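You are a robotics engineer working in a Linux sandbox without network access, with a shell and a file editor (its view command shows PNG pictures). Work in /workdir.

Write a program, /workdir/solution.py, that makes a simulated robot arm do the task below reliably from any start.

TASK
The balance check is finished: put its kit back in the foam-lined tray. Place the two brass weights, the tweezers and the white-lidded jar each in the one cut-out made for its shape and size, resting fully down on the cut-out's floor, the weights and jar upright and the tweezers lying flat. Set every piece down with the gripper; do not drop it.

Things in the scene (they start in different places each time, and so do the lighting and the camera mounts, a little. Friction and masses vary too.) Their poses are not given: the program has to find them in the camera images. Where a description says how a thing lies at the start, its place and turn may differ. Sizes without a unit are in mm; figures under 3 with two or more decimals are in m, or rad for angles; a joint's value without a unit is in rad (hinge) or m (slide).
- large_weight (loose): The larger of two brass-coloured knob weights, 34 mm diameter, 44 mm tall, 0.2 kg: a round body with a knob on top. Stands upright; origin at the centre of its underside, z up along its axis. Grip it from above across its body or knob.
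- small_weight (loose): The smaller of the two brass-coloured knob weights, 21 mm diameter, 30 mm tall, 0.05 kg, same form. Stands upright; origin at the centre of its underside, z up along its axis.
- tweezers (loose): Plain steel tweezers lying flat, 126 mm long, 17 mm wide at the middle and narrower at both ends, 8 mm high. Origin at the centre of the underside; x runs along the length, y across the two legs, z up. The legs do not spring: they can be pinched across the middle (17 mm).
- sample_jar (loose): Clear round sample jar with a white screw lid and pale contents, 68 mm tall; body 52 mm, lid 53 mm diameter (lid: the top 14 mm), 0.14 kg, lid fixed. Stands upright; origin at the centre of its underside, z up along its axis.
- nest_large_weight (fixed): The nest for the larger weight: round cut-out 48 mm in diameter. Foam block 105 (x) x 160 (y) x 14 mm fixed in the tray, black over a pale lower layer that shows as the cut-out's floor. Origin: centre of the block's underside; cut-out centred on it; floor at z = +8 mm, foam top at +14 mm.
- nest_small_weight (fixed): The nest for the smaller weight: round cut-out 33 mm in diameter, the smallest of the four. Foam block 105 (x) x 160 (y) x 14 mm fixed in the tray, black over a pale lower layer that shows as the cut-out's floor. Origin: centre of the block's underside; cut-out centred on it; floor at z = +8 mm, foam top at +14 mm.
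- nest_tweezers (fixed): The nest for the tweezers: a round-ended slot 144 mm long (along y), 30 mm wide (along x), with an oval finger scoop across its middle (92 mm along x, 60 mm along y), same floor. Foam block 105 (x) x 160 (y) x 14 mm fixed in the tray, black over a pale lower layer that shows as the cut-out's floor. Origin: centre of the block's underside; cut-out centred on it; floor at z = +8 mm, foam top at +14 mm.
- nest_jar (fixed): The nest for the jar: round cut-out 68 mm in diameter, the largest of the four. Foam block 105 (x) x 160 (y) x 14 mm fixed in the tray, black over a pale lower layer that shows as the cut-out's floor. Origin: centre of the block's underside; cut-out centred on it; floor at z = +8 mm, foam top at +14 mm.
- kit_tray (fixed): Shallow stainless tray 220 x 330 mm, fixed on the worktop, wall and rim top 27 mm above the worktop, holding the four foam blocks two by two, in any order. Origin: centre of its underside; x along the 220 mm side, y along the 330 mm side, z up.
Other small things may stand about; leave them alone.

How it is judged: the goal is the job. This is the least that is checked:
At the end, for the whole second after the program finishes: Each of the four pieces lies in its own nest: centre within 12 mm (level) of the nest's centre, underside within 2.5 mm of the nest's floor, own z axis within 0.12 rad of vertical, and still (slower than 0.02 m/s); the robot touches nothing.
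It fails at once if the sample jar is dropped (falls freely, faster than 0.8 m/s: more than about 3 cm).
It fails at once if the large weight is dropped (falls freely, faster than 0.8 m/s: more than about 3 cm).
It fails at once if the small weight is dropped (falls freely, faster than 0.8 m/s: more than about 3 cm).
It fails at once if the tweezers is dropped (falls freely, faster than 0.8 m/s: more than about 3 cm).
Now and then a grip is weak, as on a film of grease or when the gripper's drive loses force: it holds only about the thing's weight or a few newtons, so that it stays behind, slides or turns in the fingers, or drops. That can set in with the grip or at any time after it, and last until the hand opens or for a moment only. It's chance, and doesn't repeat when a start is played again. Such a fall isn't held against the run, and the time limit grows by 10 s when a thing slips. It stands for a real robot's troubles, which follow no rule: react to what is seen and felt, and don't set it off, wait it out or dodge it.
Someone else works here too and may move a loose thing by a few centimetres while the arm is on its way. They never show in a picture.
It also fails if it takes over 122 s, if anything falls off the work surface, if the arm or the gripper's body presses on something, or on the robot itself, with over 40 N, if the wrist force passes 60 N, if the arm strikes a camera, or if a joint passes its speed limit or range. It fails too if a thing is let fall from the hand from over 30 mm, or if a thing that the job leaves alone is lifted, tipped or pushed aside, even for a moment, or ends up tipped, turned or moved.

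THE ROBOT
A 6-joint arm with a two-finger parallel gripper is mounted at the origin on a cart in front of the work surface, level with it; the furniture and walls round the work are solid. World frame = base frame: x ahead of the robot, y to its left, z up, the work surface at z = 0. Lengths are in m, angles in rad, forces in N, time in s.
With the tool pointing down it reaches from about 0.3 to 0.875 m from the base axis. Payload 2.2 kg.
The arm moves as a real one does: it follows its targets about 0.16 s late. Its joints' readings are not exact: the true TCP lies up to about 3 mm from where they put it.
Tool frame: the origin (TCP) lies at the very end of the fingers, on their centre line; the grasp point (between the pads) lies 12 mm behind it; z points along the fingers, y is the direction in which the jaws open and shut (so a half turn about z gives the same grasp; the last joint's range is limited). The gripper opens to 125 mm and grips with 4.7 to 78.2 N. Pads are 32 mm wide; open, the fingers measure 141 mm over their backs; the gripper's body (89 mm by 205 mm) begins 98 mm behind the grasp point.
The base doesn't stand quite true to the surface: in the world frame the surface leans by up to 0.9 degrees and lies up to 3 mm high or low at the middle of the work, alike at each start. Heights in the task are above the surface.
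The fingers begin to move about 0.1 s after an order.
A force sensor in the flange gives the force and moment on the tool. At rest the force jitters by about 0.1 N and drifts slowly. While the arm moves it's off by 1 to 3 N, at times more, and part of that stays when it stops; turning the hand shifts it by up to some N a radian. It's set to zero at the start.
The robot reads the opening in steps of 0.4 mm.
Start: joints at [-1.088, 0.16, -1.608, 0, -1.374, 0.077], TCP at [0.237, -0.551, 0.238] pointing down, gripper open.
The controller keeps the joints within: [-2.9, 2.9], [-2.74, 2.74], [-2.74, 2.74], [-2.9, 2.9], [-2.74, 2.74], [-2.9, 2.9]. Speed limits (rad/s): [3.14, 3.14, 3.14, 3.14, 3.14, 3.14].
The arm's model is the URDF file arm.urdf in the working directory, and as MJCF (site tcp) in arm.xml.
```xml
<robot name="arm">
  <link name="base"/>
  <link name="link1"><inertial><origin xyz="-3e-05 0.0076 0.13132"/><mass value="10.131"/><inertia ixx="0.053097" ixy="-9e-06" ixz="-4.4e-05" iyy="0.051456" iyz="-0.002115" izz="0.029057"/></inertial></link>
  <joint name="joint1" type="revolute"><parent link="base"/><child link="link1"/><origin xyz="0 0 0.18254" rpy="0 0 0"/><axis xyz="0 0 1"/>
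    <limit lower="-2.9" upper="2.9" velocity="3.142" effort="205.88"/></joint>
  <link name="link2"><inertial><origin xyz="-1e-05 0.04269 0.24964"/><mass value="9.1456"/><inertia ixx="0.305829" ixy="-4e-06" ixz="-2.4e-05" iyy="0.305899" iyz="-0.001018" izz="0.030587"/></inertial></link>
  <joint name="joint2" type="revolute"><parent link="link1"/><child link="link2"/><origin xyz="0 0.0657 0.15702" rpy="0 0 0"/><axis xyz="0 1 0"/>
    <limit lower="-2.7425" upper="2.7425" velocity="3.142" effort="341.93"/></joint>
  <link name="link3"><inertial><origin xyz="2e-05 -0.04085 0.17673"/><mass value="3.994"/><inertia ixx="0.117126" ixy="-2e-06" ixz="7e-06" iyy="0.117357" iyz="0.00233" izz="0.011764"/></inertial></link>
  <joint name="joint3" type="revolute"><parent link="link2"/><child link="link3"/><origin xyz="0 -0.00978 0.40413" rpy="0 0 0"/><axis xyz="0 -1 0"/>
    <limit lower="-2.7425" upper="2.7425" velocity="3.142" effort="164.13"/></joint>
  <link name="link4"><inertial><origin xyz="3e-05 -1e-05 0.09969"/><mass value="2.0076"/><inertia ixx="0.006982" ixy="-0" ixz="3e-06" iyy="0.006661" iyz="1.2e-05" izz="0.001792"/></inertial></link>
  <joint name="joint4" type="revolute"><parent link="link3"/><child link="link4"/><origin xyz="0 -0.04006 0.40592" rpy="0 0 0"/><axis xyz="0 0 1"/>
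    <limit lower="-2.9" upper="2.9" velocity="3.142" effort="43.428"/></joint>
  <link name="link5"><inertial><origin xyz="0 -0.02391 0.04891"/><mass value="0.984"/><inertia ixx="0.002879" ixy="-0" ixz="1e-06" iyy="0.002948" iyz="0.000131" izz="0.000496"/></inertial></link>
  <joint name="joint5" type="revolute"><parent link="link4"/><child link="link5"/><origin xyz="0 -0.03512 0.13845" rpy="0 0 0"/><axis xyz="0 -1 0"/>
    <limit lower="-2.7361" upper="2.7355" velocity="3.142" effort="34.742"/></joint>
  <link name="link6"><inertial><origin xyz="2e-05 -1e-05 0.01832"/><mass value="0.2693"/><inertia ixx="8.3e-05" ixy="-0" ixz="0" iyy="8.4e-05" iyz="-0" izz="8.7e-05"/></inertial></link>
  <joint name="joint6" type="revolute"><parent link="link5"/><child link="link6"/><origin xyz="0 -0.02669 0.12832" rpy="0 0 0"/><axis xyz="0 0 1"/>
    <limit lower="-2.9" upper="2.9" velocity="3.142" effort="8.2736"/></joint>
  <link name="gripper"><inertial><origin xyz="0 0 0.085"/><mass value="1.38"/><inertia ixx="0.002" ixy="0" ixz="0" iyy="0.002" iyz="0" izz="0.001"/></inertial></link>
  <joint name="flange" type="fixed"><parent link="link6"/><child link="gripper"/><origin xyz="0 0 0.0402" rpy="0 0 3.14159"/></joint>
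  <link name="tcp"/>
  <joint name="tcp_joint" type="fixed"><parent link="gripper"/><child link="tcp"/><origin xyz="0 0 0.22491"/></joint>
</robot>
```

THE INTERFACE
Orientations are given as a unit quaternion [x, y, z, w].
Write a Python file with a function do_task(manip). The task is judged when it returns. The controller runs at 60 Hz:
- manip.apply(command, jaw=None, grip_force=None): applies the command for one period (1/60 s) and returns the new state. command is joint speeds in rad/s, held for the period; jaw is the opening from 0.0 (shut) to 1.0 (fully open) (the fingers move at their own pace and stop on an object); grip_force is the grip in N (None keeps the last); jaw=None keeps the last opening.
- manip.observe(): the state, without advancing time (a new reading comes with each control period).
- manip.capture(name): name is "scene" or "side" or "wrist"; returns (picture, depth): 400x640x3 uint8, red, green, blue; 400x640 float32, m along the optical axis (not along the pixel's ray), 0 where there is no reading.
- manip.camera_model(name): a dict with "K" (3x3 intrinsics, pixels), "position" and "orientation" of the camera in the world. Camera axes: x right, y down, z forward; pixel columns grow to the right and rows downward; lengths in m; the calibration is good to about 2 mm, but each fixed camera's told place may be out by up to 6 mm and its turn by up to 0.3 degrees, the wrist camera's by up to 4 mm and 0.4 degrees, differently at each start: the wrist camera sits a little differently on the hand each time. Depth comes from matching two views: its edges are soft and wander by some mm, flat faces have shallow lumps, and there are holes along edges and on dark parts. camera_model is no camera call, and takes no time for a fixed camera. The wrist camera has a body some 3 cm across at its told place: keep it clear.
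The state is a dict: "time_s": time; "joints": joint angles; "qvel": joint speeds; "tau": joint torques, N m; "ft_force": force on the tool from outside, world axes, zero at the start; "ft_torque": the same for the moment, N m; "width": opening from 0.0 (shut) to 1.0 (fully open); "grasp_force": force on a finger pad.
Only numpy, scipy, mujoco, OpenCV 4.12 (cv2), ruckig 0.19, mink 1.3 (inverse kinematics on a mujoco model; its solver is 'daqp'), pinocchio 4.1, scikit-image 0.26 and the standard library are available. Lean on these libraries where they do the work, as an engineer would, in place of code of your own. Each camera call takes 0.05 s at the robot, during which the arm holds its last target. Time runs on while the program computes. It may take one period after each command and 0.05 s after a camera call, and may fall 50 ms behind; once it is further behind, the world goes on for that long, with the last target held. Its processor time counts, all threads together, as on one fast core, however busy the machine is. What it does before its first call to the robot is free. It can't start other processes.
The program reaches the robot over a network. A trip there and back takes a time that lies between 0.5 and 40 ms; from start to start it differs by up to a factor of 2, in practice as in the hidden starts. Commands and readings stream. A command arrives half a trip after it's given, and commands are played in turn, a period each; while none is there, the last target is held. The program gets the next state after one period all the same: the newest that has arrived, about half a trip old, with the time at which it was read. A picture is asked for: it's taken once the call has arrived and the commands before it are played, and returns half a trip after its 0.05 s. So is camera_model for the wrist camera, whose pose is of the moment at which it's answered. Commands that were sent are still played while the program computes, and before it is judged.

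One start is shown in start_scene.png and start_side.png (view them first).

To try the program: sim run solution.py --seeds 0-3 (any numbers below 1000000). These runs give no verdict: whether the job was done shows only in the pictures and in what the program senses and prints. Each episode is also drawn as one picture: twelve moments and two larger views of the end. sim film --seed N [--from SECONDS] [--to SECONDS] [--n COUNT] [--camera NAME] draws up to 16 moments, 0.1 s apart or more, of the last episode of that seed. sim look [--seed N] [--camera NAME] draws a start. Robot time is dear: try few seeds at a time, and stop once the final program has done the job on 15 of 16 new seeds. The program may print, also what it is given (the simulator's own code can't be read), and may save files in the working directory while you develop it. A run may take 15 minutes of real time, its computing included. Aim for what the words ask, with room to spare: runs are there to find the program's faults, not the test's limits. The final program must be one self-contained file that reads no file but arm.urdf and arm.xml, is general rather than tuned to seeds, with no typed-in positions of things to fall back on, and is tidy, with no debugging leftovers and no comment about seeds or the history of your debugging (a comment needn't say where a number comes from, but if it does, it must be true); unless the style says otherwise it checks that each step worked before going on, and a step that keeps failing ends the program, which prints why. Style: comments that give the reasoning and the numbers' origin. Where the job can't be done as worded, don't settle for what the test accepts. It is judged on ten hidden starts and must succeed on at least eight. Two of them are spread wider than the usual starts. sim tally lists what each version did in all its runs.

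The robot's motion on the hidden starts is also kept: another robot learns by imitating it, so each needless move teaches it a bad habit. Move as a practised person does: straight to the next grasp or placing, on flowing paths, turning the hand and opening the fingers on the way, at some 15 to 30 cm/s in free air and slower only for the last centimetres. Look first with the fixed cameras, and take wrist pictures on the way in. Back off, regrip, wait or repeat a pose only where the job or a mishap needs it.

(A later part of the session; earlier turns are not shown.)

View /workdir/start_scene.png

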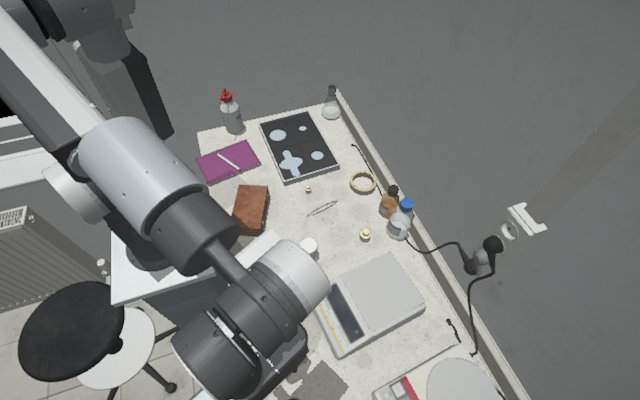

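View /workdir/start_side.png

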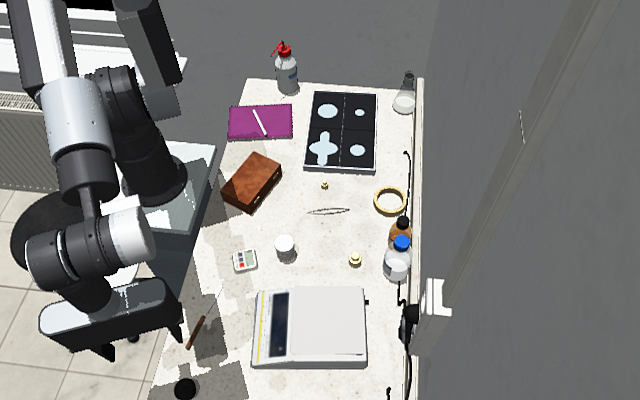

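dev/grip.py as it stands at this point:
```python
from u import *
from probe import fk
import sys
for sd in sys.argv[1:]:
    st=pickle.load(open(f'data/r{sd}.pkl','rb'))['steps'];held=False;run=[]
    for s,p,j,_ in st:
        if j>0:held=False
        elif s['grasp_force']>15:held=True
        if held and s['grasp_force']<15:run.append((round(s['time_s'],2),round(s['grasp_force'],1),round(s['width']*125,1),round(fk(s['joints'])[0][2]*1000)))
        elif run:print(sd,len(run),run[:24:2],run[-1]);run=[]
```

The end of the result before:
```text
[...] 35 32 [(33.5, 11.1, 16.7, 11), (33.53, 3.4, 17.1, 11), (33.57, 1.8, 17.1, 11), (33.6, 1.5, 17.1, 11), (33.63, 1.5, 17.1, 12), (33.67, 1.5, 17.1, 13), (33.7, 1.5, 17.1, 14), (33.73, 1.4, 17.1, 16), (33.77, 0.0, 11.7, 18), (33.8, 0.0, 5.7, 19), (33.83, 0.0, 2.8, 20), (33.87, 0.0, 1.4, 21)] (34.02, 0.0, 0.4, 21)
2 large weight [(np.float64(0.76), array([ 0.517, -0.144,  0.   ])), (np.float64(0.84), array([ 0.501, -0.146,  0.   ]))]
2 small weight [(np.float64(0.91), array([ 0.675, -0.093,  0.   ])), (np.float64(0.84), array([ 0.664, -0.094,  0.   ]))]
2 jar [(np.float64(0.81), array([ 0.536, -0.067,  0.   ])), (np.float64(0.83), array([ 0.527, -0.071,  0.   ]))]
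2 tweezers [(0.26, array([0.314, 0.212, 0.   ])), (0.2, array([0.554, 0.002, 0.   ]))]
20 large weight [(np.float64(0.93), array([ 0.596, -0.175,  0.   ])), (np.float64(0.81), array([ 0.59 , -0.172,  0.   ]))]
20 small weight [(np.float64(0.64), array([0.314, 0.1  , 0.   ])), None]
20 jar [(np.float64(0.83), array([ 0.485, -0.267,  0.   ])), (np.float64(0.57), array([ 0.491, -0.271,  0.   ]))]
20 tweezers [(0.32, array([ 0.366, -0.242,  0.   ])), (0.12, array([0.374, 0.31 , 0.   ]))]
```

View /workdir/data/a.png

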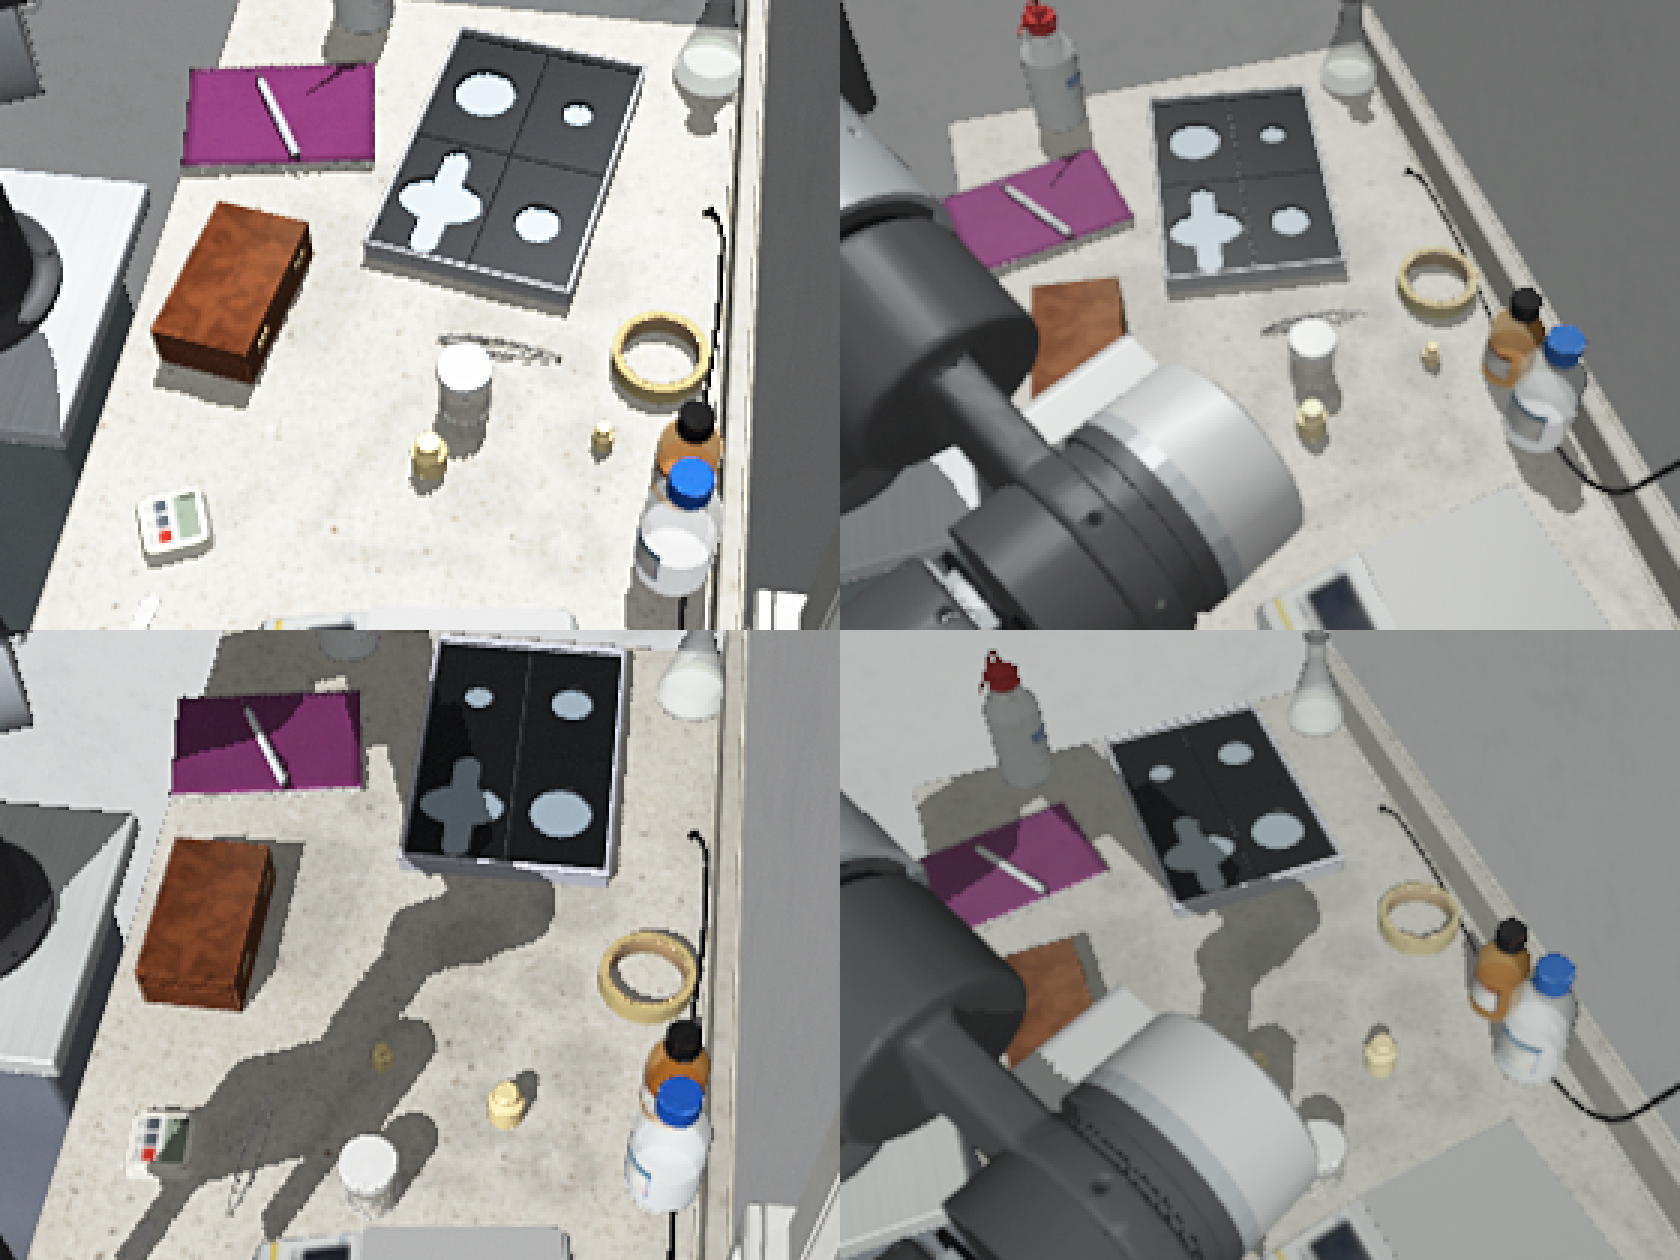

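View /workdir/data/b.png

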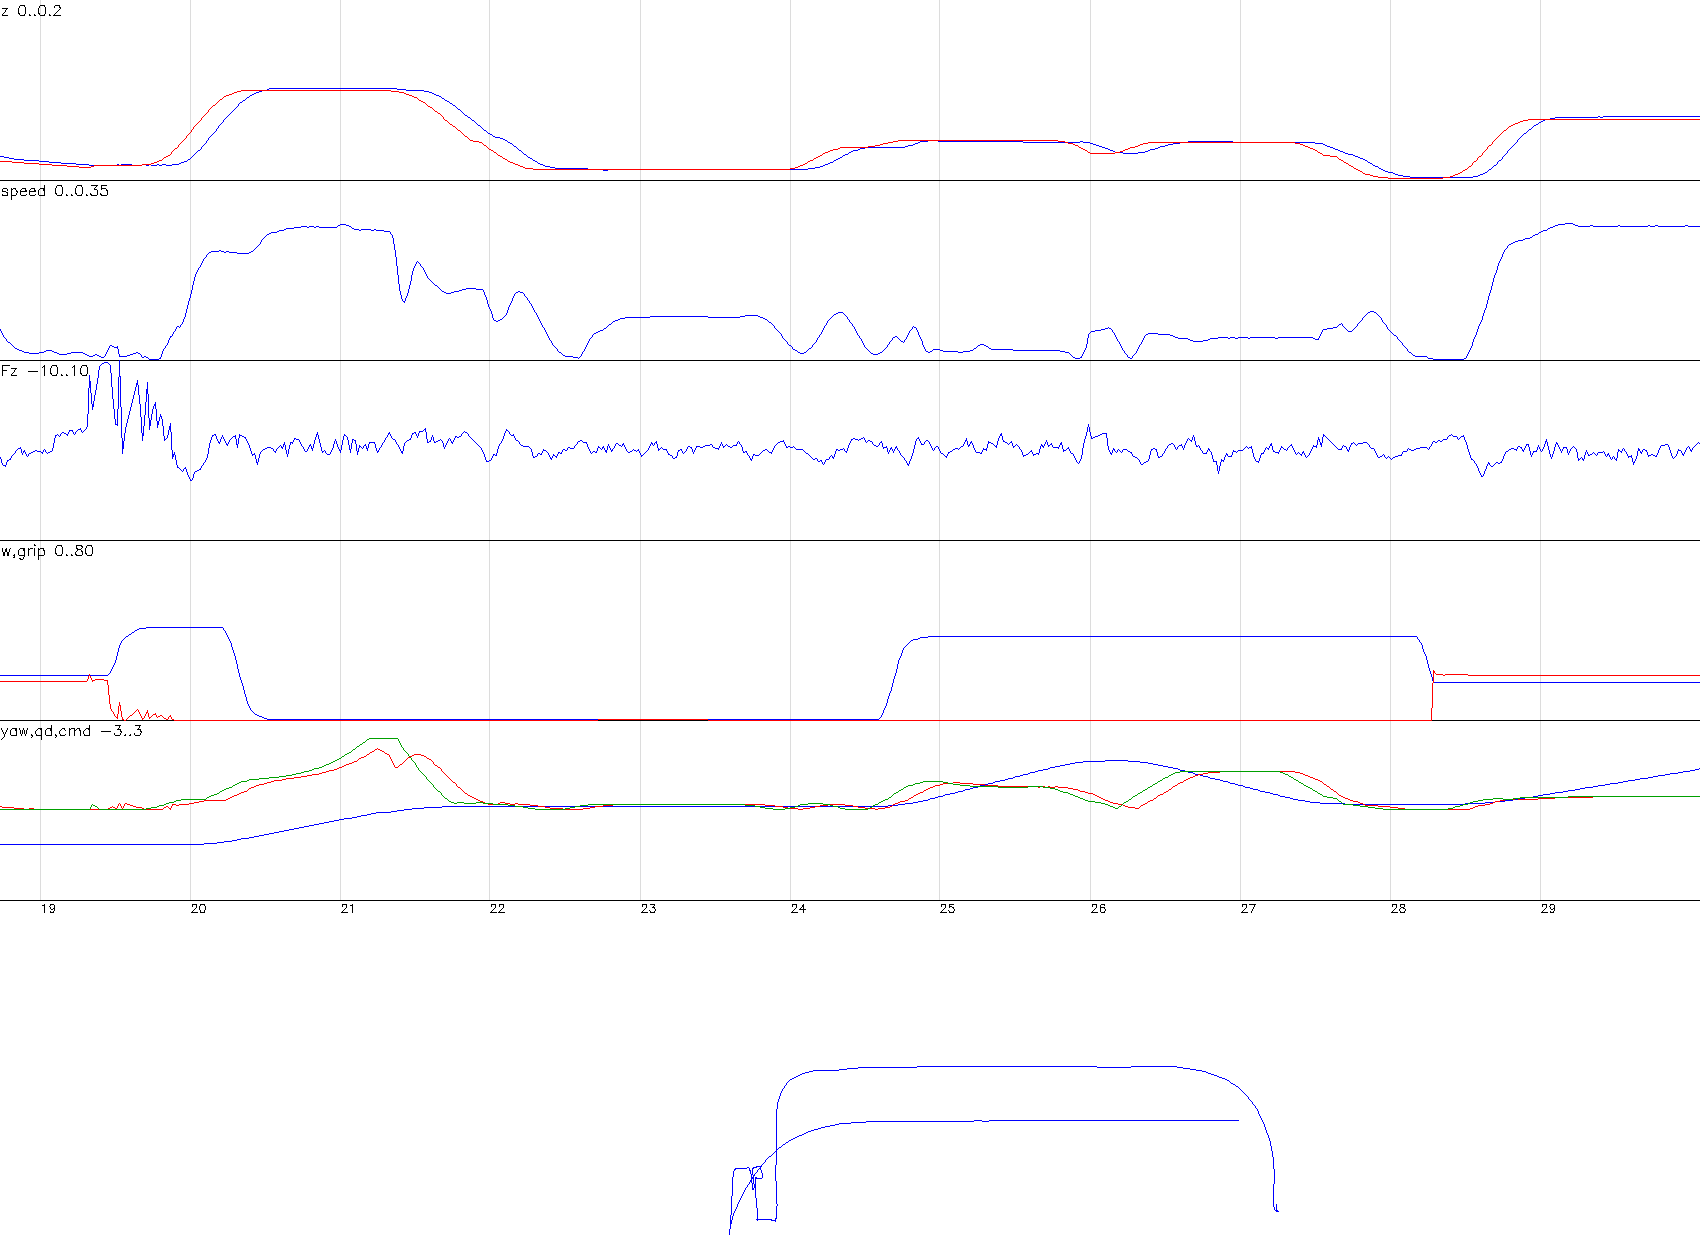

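```bash
cd /workdir; sed -i "s/s\['grasp_force'\]<15:run/s['grasp_force']<19:run/; s/run\[:24:2\],run\[-1\]/'from',run[0],'min',min(r[1] for r in run),'to',run[-1]/" dev/grip.py; python dev/grip.py 1 2 20 35; sed -n '/^class Job/,$p' solution.py
```

```text
2 32 from (6.28, 14.1, 52.0, 87) min 9.9 to (6.86, 10.1, 52.0, 86)
2 2 from (22.69, 17.1, 32.7, 64) min 14.2 to (22.71, 14.2, 32.7, 64)
20 26 from (3.33, 11.1, 16.7, 3) min 0.0 to (3.74, 0.0, 0.4, 32)
35 1 from (3.33, 17.5, 33.1, 12) min 17.5 to (3.33, 17.5, 33.1, 12)
35 1 from (16.42, 15.9, 19.9, 10) min 15.9 to (16.42, 15.9, 19.9, 10)
35 154 from (16.63, 18.0, 19.9, 10) min 17.1 to (19.32, 17.4, 19.6, 17)
35 32 from (33.5, 11.1, 16.7, 11) min 0.0 to (34.02, 0.0, 0.4, 21)
class Job:
    def __init__(self, manip, pieces):
        self.manip, self.pieces = manip, pieces
        self.arm = Arm(manip)
        self.hold = None    # the held piece's pose in the tool frame
        self.stopped_short = False  # with this hold
        self.tray_seen = False      # by the wrist camera

    def fixed_views(self):
        skeleton = self.arm.skeleton()
        return [fixed_view(self.manip, name, skeleton) for name in ("side", "scene")]

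    def survey(self):
        views = self.fixed_views()
        self.tray = find_tray(views[0], self.pieces) or find_tray(views[1], self.pieces)
        if self.tray is None:
            raise GiveUp("neither fixed camera shows the tray with its four cut-outs")
        for piece in self.pieces:
            piece.pose = spot(views, piece)
        self.bench = Surroundings(views, self.pieces, self.tray)
        self.lookouts = [self.tray.centre] + [p.pose.base for p in self.pieces if p.pose is not None]

    def order(self):
        """The order of work with the least travel.  Carrying over the jar means carrying high, and
        the tweezers, which can be gripped only one way, wait until their neighbours are gone."""
        seen = [p for p in self.pieces if p.pose is not None]

        def cost(order):
            total, hand = 0.0, self.arm.pose[:3]
            places = {p: p.pose.base for p in seen}
            for piece in order:
                start = places.pop(piece)
                total += np.linalg.norm(start - hand)
                route = np.linspace(start, self.tray.nest(piece), 20)
                for other, place in places.items():
                    gaps = np.linalg.norm((route - place)[:, :2], axis=1) - other.width / 2
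                    if gaps.min() < 0.04:
                        total += 4 * max(place[2] + other.height - RIM, 0)
                    if not piece.round and gaps[0] < 0.06:
                        total += 1.0
                hand = places[piece] = self.tray.nest(piece)
            return total

        return list(min(permutations(seen), key=cost)) + [p for p in self.pieces if p.pose is None]

    # Choosing hand poses

    def roomiest(self, piece, tiers, outlines):
        """The hand pose that takes least turning and leaning while each outline, the hand's body
        first, has 2 cm of room.  A later tier of options is tried only if that body is cramped."""
        best = (np.inf, None, -np.inf)
        for options in map(np.array, tiers):
            # The last joint turns by the difference between the hand's heading and the arm's.
            options = options[abs(options[:, 3] - np.arctan2(options[:, 1], options[:, 0])) < 2.55]
            if len(options) == 0:
                continue
            gaps = np.array([self.bench.clearance(options, points, piece) for points in outlines])
            cost = (abs(options[:, 3] - self.arm.plan[-1, 3]) + 2 * abs(options[:, 4])
                    + 150 * np.maximum(0.02 - gaps, 0).sum(0) + 500 * np.maximum(0.008 - gaps[0], 0))
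            k = np.argmin(cost)
            best = min(best, (cost[k], options[k], gaps[0, k]), key=lambda choice: choice[0])
            if best[2] > 0.008:
                break
        if best[2] < 0:     # the map, drawn from two cameras, errs on the large side
            raise NoRoom(f"there is no room for the hand at the {piece.name}")
        return best[1]

    def any_heading(self):
        return self.arm.plan[-1, 3] + np.arange(-16, 16) * np.pi / 16

    def grasp_options(self, piece):
        """Tiers of hand poses on a piece."""
        along = np.arctan2(piece.pose.axis[1], piece.pose.axis[0])
        lengthwise = along + np.arange(-2, 3) * np.pi
        if not piece.round:
            tiers = [(lengthwise, [0.0])]
        elif piece.tilt(piece.pose) < TOPPLED:      # leaning swings the body clear of a tall neighbour
            tiers = [(self.any_heading(), [0.0]), (self.any_heading()[::2], [0.3, -0.3])]
        else:                   # half the quarter turn that stands it up is taken before the grip
            return [[self.grasp_pose(piece, yaw, np.pi / 4 * np.cos(yaw - along)) for yaw in lengthwise]]
        return [[self.grasp_pose(piece, yaw, pitch) for yaw in yaws for pitch in pitches]
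                for yaws, pitches in tiers]

    @staticmethod
    def grasp_pose(piece, yaw, pitch):
        """Hand pose on a piece.  When the hand leans, a corner of the pads is their lowest point."""
        base, axis = piece.pose.base, piece.pose.axis
        corner = PAD_HALF_WIDTH * abs(np.sin(pitch))
        if piece.round and piece.tilt(piece.pose) < TOPPLED:
            return np.r_[base + axis * (piece.tip_height + corner), yaw, pitch]
        yaw += (np.arctan2(axis[1], axis[0]) - yaw + np.pi / 2) % np.pi - np.pi / 2
        if piece.round:     # far enough up the piece for the other corner to clear the foam later
            place = base + axis * min(piece.tip_height + corner, piece.shoulder - 0.005)
            return np.r_[place + (0.002 + corner - piece.width / 2) * UP, yaw, pitch]
        return np.r_[base + piece.tip_height * UP, yaw, pitch]

    def release_pose(self, piece, yaw, pitch):
        """Hand pose that has the held piece on its nest's floor."""
        pose = np.r_[self.tray.nest(piece), yaw, pitch]
        pose[:3] -= hand_rotation(pose) @ self.hold.base
        return pose

    def righting_pitch(self, piece):
        """The pitch at which the held piece is upright or level.  A lean of under 0.1 rad is within
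        the measurement's error, and the piece settles by itself from that."""
        x, _, z = self.hold.axis
        pitch = np.arctan2(-x, -z) if piece.round else np.arctan(-z / x)
        return pitch if abs(pitch) > 0.1 else 0.0

    # Moving

    def travel(self, goal, piece, points, leave=0.0, gate=0.0):
        """Plan an arch to a pose: up, across and down, overlapping as far as the height map allows.
        The hand stays over its start until it is above `leave`, and above `gate` until it is over
        the goal.  What is left of an earlier move across flows into this one."""
        arm = self.arm
        start = arm.pose.copy()
        arm.plan[:, 2] = start[2]
        change = (goal - arm.plan[-1]) * (1, 1, 0, 1, 1)
        shares = level_stroke(change)
        route = superposed(arm.plan, change, shares)
        need = self.bench.lowest_safe(route, np.vstack([arm.body_outline(), points]), piece)
        need = np.clip(need, 0, 0.25)       # what is higher is a wall, and cannot be passed over
        lever = (1, 1, 0, 0.1, 0.1)         # turning moves the body's ends, 0.1 m out
        gone = np.linalg.norm((route - route[0]) * lever, axis=1)
        left = np.linalg.norm((route - route[-1]) * lever, axis=1)
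        need = np.maximum(need, np.where(gone < left, leave, gate))
        need[(gone < 0.002) | (left < 0.003)] = -np.inf
        top = max(start[2], goal[2], leave, need.max() + (ROUNDING if left[0] > 0.06 else 0))

        up, down = stroke(top - start[2], CLIMB, 0.8), stroke(top - goal[2], SINK, 0.45)
        rising = start[2] + (top - start[2]) * np.r_[0, up]
        delay = next(d for d in range(len(up) + 1)
                     if np.all(padded(rising, d + len(need))[d:] >= need - 1e-6))
        need = np.r_[np.full(delay, -np.inf), need]
        sinking = (goal[2] - top) * np.r_[0, down]
        begin = next(b for b in range(int(0.7 * len(up)), len(up) + len(need) + 1)
                     if np.all(padded(rising, len(need)) + padded(np.r_[np.zeros(b), sinking], len(need))
                               >= need - 1e-6))
        arm.add(change, shares, delay)
        arm.add(vertical(top - start[2]), up)
        arm.add(vertical(goal[2] - top), down, begin)

    def approach(self, piece, goal, points, leave, headroom, aim, watch=None):
        """Go to a goal, correcting it from two wrist pictures: one on the way in and one at the
        gate, `headroom` above the goal.  `aim(view)` gives the goal anew, or None.  Returns with the
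        last descent still to be played."""
        arm = self.arm

        def left():
            return np.linalg.norm(arm.plan[-1, :2] - arm.pose[:2])

        def steer(goal):
            """Blend a small correction in; plan afresh for a large one.  True if it was small."""
            change = goal - arm.plan[-1]
            size = np.linalg.norm(change * (1, 1, 1, 0.05, 0.05))
            if size < 0.008 or (size < 0.02 and left() > 0.04):
                arm.add(change, stroke(size, SINK, 0.6))
                return True
            self.travel(goal, piece, points(), gate=goal[2] + headroom)
            return False

        self.travel(goal, piece, points(), leave, goal[2] + headroom)
        if left() > 0.10:
            arm.play(lambda: left() < 0.055, watch)
            goal = aim(arm.look())
            if goal is not None:
                steer(goal)
        for _ in range(4):
            arm.play(lambda: left() < 0.004 and arm.pose[2] < arm.plan[-1, 2] + headroom + 0.002, watch)
            goal = aim(arm.look())
            if goal is None:
                break
            if steer(goal):
                return
        arm.halt()
        raise Mishap(f"no steady sight of the {piece.name}" + ("'s nest" if self.hold else ""))

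    def hover(self, place, piece=None):
        """Bring the wrist camera over a place and take a picture."""
        arm = self.arm
        goal = np.r_[place[:2], LOOK_HEIGHT, arm.pose[3], 0.0]
        tips = fingertips(max(arm.jaw, arm.opening))
        goal[2] = np.clip(self.bench.lowest_safe(goal[None], np.vstack([arm.body_outline(), tips]),
                                                 None)[0], LOOK_HEIGHT, 0.25)
        self.travel(goal, piece, tips, leave=min(arm.pose[2] + 0.05, LOOK_HEIGHT))
        arm.play()
        arm.wait(0.15)
        return arm.look()

    # Seeing

    def locate(self, view, piece, near, radius, any_way=False):
        if piece.round:
            return locate_round(view, piece, near, radius, any_way)
        level = view.level_near(near, 0.06, near[2])
        near = np.r_[near[:2], near[2] if level is None else level]
        if not any_way:     # where they are expected, one leg will do: a finger may hide the other
            along = np.arctan2(piece.pose.axis[1], piece.pose.axis[0])
            pose = locate_tweezers(view, near, 0.02, along + np.radians([-8, -4, 0, 4, 8]), np.add)
            if pose is not None:
                return pose
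        return locate_tweezers(view, near, radius, np.radians(np.arange(0, 180, 5)))

    def in_nest(self, piece):
        """The cut-outs leave 6 to 8 mm round a piece; one on the foam's edge is higher or leans."""
        offset = piece.pose.base - self.tray.nest(piece)
        along_slot = piece.round or abs(piece.pose.axis @ heading(self.tray.yaw)) < 0.2
        return (np.linalg.norm(offset[:2]) < 0.009 and abs(offset[2]) < 0.003 and along_slot
                and piece.tilt(piece.pose) < 0.1)

    def search(self, piece):
        """Find a piece that is not where it was thought to be: from where the hand is, from higher
        up, with the fixed cameras, and at last from over each place where the work has been."""
        arm = self.arm

        def sight(view):
            return self.locate(view, piece, view.tool_position * (1, 1, 0), 0.22, any_way=True)

        def lookouts():
            yield arm.pose[:2]
            pose = spot(self.fixed_views(), piece)
            if pose is not None:
                yield pose.base
            yield from sorted(self.lookouts, key=lambda p: np.linalg.norm(p[:2] - arm.pose[:2]))

        pose = sight(arm.look())
        for place in lookouts() if pose is None else ():
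            arm.jaw = MAX_OPENING if arm.pose[2] > 0.1 else arm.jaw
            pose = sight(self.hover(place))
            if pose is not None:
                break
        if pose is None:
            raise GiveUp(f"the {piece.name} cannot be found")
        piece.pose = pose

    # The steps

    def reach(self, piece, opening, choose, follow):
        """Bring the fingers, at an opening, down at a piece.  `choose()` gives the hand's pose for
        where the piece lies, and `follow(yaw, pitch)` corrects it for a small error."""
        arm = self.arm
        # The fingers leave a piece that they have just let go of before they change their opening.
        leave = max([p.hull(p.pose)[:, 2].max() + 0.004 for p in self.pieces
                     if p.pose is not None and p is not piece
                     and np.linalg.norm(p.pose.base[:2] - arm.pose[:2]) < 0.03], default=0.0)

        def set_fingers():
            if arm.tool()[1][2] > leave - 0.005:
                arm.jaw = opening

        def aim(view):
            pose = self.locate(view, piece, piece.pose.base, 0.08, piece.tilt(piece.pose) > TOPPLED)
            if pose is None:
                return None
            moved = (np.linalg.norm(pose.base - piece.pose.base) > 0.018
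                     or abs(pose.axis @ piece.pose.axis) < 0.95)
            piece.pose = pose
            return choose() if moved else follow(*arm.plan[-1, 3:])

        def touched():      # more than for setting down, since the hand is still moving fast
            return arm.push()[2] > TOUCH_FORCE + 2

        goal = choose()
        headroom = max(piece.hull(piece.pose)[:, 2].max() + 0.012 - goal[2], 0.025)
        headroom += PAD_HALF_WIDTH * abs(np.sin(goal[4]))
        self.approach(piece, goal, lambda: fingertips(opening), leave, headroom, aim, set_fingers)
        arm.jaw = opening
        bottom = arm.plan[-1, :3].copy()
        arm.wait(2.0, lambda: touched() or np.linalg.norm(arm.tool()[1] - bottom) < 0.0035)
        if touched():
            arm.yield_to_contact()
            short = arm.tool()[1][2] > bottom[2] + 0.005
            back = 0.015 if short else 0.001
            arm.add(vertical(back), stroke(back, SINK, 0.6))
            arm.wait(0.35)
            if short:
                raise Mishap(f"the fingers met something on the way to the {piece.name}")

    def pull_clear(self, piece):
        """Draw the tweezers sideways out of a place where the hand has no room to grip them, with
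        the shut fingers hooked behind them and the hand leaning away from what is in the way."""
        arm, body, lean = self.arm, self.arm.body_outline(), 0.5
        grasp, legs = self.grasp_pose(piece, 0.0, 0.0), np.c_[LEGS, np.zeros(len(LEGS))]
        pulls = []
        for sign in (1, -1):
            way = sign * np.cross(UP, piece.pose.axis)
            lengths = np.arange(1, 11) * 0.01
            route = grasp + lengths[:, None] * np.r_[way, 0, 0]
            free = np.minimum.accumulate(self.bench.clearance(route, legs, piece)) > 0.005
            roomy = self.bench.clearance(route, body, piece) > 0.025
            pulls += [(length, way) for length in lengths[free & roomy]]
        if not pulls:
            raise GiveUp("the tweezers can be neither gripped nor pulled clear")
        length, way = min(pulls, key=lambda pull: pull[0])

        def hook(yaw, pitch):   # the pads' lower corner 6 mm behind the tweezers
            behind = piece.width / 2 + 0.006 + PAD_HALF_WIDTH * np.cos(lean)
            height = piece.tip_height + PAD_HALF_WIDTH * np.sin(lean)
            return np.r_[piece.pose.base - behind * way + height * UP, yaw, pitch]

        def choose():
            options = [hook(np.arctan2(way[1], way[0]) + k * np.pi, lean * (-1) ** k) for k in (-1, 0, 1)]
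            return self.roomiest(piece, [options], [np.vstack([body, fingertips(0.0)])])

        self.reach(piece, 0.0, choose, hook)
        arm.add(np.r_[way * (length + 0.006), 0, 0], stroke(length, 0.08, 0.4))
        arm.add(vertical(0.025), stroke(0.025, SINK, 0.6), len(arm.plan) - 6)
        arm.play()
        piece.pose = Pose(piece.pose.base + way * length, piece.pose.axis)

    def pick(self, piece):
        arm = self.arm
        opening = piece.width + 2 * FINGER_GAP

        def choose():
            return self.roomiest(piece, self.grasp_options(piece),
                                 [arm.body_outline(), fingertips(opening)])

        def follow(yaw, pitch):
            return self.grasp_pose(piece, yaw, pitch)

        try:
            self.reach(piece, opening, choose, follow)
        except NoRoom:
            if piece.round:
                raise
            self.pull_clear(piece)
            self.reach(piece, opening, choose, follow)

        arm.jaw = 0.0
        gripped = arm.wait(0.8, lambda: arm.state["grasp_force"] > 0.7 * GRIP_FORCE)
        if not gripped or abs(arm.opening - piece.width) > 0.004:
            raise Mishap(f"no firm grip on the {piece.name}")
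        rotation, position = arm.tool()
        self.stopped_short = False
        self.hold = piece.pose.moved(rotation.T, -rotation.T @ position)
        # Closing has centred and squared the piece between the pads.
        self.hold.base[1] = self.hold.axis[1] = 0
        self.hold.axis /= np.linalg.norm(self.hold.axis)

    def see_hold(self, view, piece):
        """Measure how the piece sits in the fingers, which shows a slide or a turn."""
        rotation, position = view.tool_rotation, view.tool_position
        expected = self.hold.moved(rotation, position)
        pose = (held_round(view, piece, expected, self.tray.centre[2] + FOAM) if piece.round
                else held_tweezers(view, expected))
        if pose is not None:
            self.hold = pose.moved(rotation.T, -rotation.T @ position)

    def see_tray(self, view, piece):
        tray = locate_tray(view, self.tray, self.tray.nest(piece))
        if tray is not None:
            self.tray, self.tray_seen = tray, True

    def place(self, piece):
        arm = self.arm
        width = arm.opening

        def load():
            rotation = hand_rotation(arm.pose)
            hull = piece.hull(self.hold.moved(rotation, 0)) @ rotation
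            return np.vstack([hull, fingertips(width)])

        def aim(view):
            self.see_hold(view, piece)
            self.see_tray(view, piece)
            if not self.tray_seen:
                return None
            return self.release_pose(piece, arm.plan[-1, 3], self.righting_pitch(piece)) + vertical(0.002)

        def feel_grip():
            if arm.opening < width - 0.003:
                arm.halt()
                raise Mishap(f"the {piece.name} slipped")

        yaws = self.any_heading() if piece.round else self.tray.yaw + np.arange(-1.5, 2) * np.pi
        options = [self.release_pose(piece, yaw, self.righting_pitch(piece)) for yaw in yaws]
        goal = self.roomiest(piece, [options], [arm.body_outline()]) + vertical(0.002)
        # Straight up until the fingers are past the piece's top, so that one which stays behind is
        # not swept over.
        leave = piece.pose.base[2] + piece.height + 0.004
        self.approach(piece, goal, load, leave, FOAM - FLOOR + 0.012, aim, feel_grip)

        # The descent ends 2 mm short; creep on from there until the floor is felt.
        floor = arm.plan[-1, 2] - 0.002
        arm.add(vertical(-0.010), stroke(0.010, CREEP, 0.3), max(len(arm.plan) - 12, 0))
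        arm.play(lambda: arm.push()[2] > TOUCH_FORCE, feel_grip)
        arm.yield_to_contact()
        # On the foam's edge it stops 6 mm short.  Lift and aim again; should it stop there a second
        # time, the hold is misjudged, so leave it standing and take a new one.
        if arm.tool()[1][2] > floor + 0.0045 and not self.stopped_short:
            self.stopped_short = True
            arm.add(vertical(0.015), stroke(0.015, CLIMB, 0.8))
            arm.play()
            raise Mishap(f"the {piece.name} stopped short of its nest's floor")

        rotation, position = arm.tool()
        piece.pose, self.hold = self.hold.moved(rotation, position), None
        arm.jaw = piece.width + 2 * FINGER_GAP
        if not arm.wait(1.0, lambda: arm.opening > arm.jaw - 0.005):
            raise GiveUp("the fingers do not open")
        view = arm.look()
        piece.pose = self.locate(view, piece, self.tray.nest(piece), 0.02)
        if piece.pose is None or not self.in_nest(piece):
            raise Mishap(f"the {piece.name} is not seen to sit in its nest")

    def recover(self, piece):
        """After a mishap: keep hold of a piece that is still in the hand, else open the fingers."""
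        arm = self.arm
        arm.halt()
        if self.hold is not None:
            arm.wait(0.25)      # the fingers shut fully in this time if the piece is gone
            if arm.opening > 0.005:
                self.see_hold(arm.look(), piece)
                return
        self.hold = piece.pose = None
        arm.jaw = piece.width + 2 * FINGER_GAP
        arm.wait(0.6, lambda: arm.opening > arm.jaw - 0.003)

    def put_back(self, piece):
        for _ in range(ATTEMPTS):
            try:
                if self.hold is None:
                    if piece.pose is None:
                        self.search(piece)
                    if self.in_nest(piece):
                        return
                    self.pick(piece)
                self.place(piece)
                return
            except Mishap as mishap:
                print(f"{self.arm.state['time_s']:.1f} s: {mishap}")
                self.recover(piece)
        raise GiveUp(f"the {piece.name} is not in its nest after {ATTEMPTS} attempts")

    def inspect(self):
        """Lift clear and look the tray over; returns the pieces that are seen out of place."""
        # The camera looks from one side of the hand, so the hand stands back a little.
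        view = self.hover(self.tray.centre - 0.04 * heading(self.arm.pose[3]))
        astray = []
        for piece in self.pieces:
            pose = self.locate(view, piece, self.tray.nest(piece), 0.05)
            if pose is not None:
                piece.pose = pose
                if not self.in_nest(piece):
                    astray.append(piece)
        return astray

    def run(self):
        self.survey()
        todo = self.order()
        for _ in range(3):
            for piece in todo:
                self.put_back(piece)
            todo = self.inspect()
            if not todo:
                return
        raise GiveUp("still out of place: " + ", ".join(piece.name for piece in todo))


def do_task(manip):
    pieces = make_pieces()
    try:
        Job(manip, pieces).run()
        print("All four pieces are in their nests.")
    except (GiveUp, Mishap) as reason:
        print(f"Stopped: {reason}.")
```

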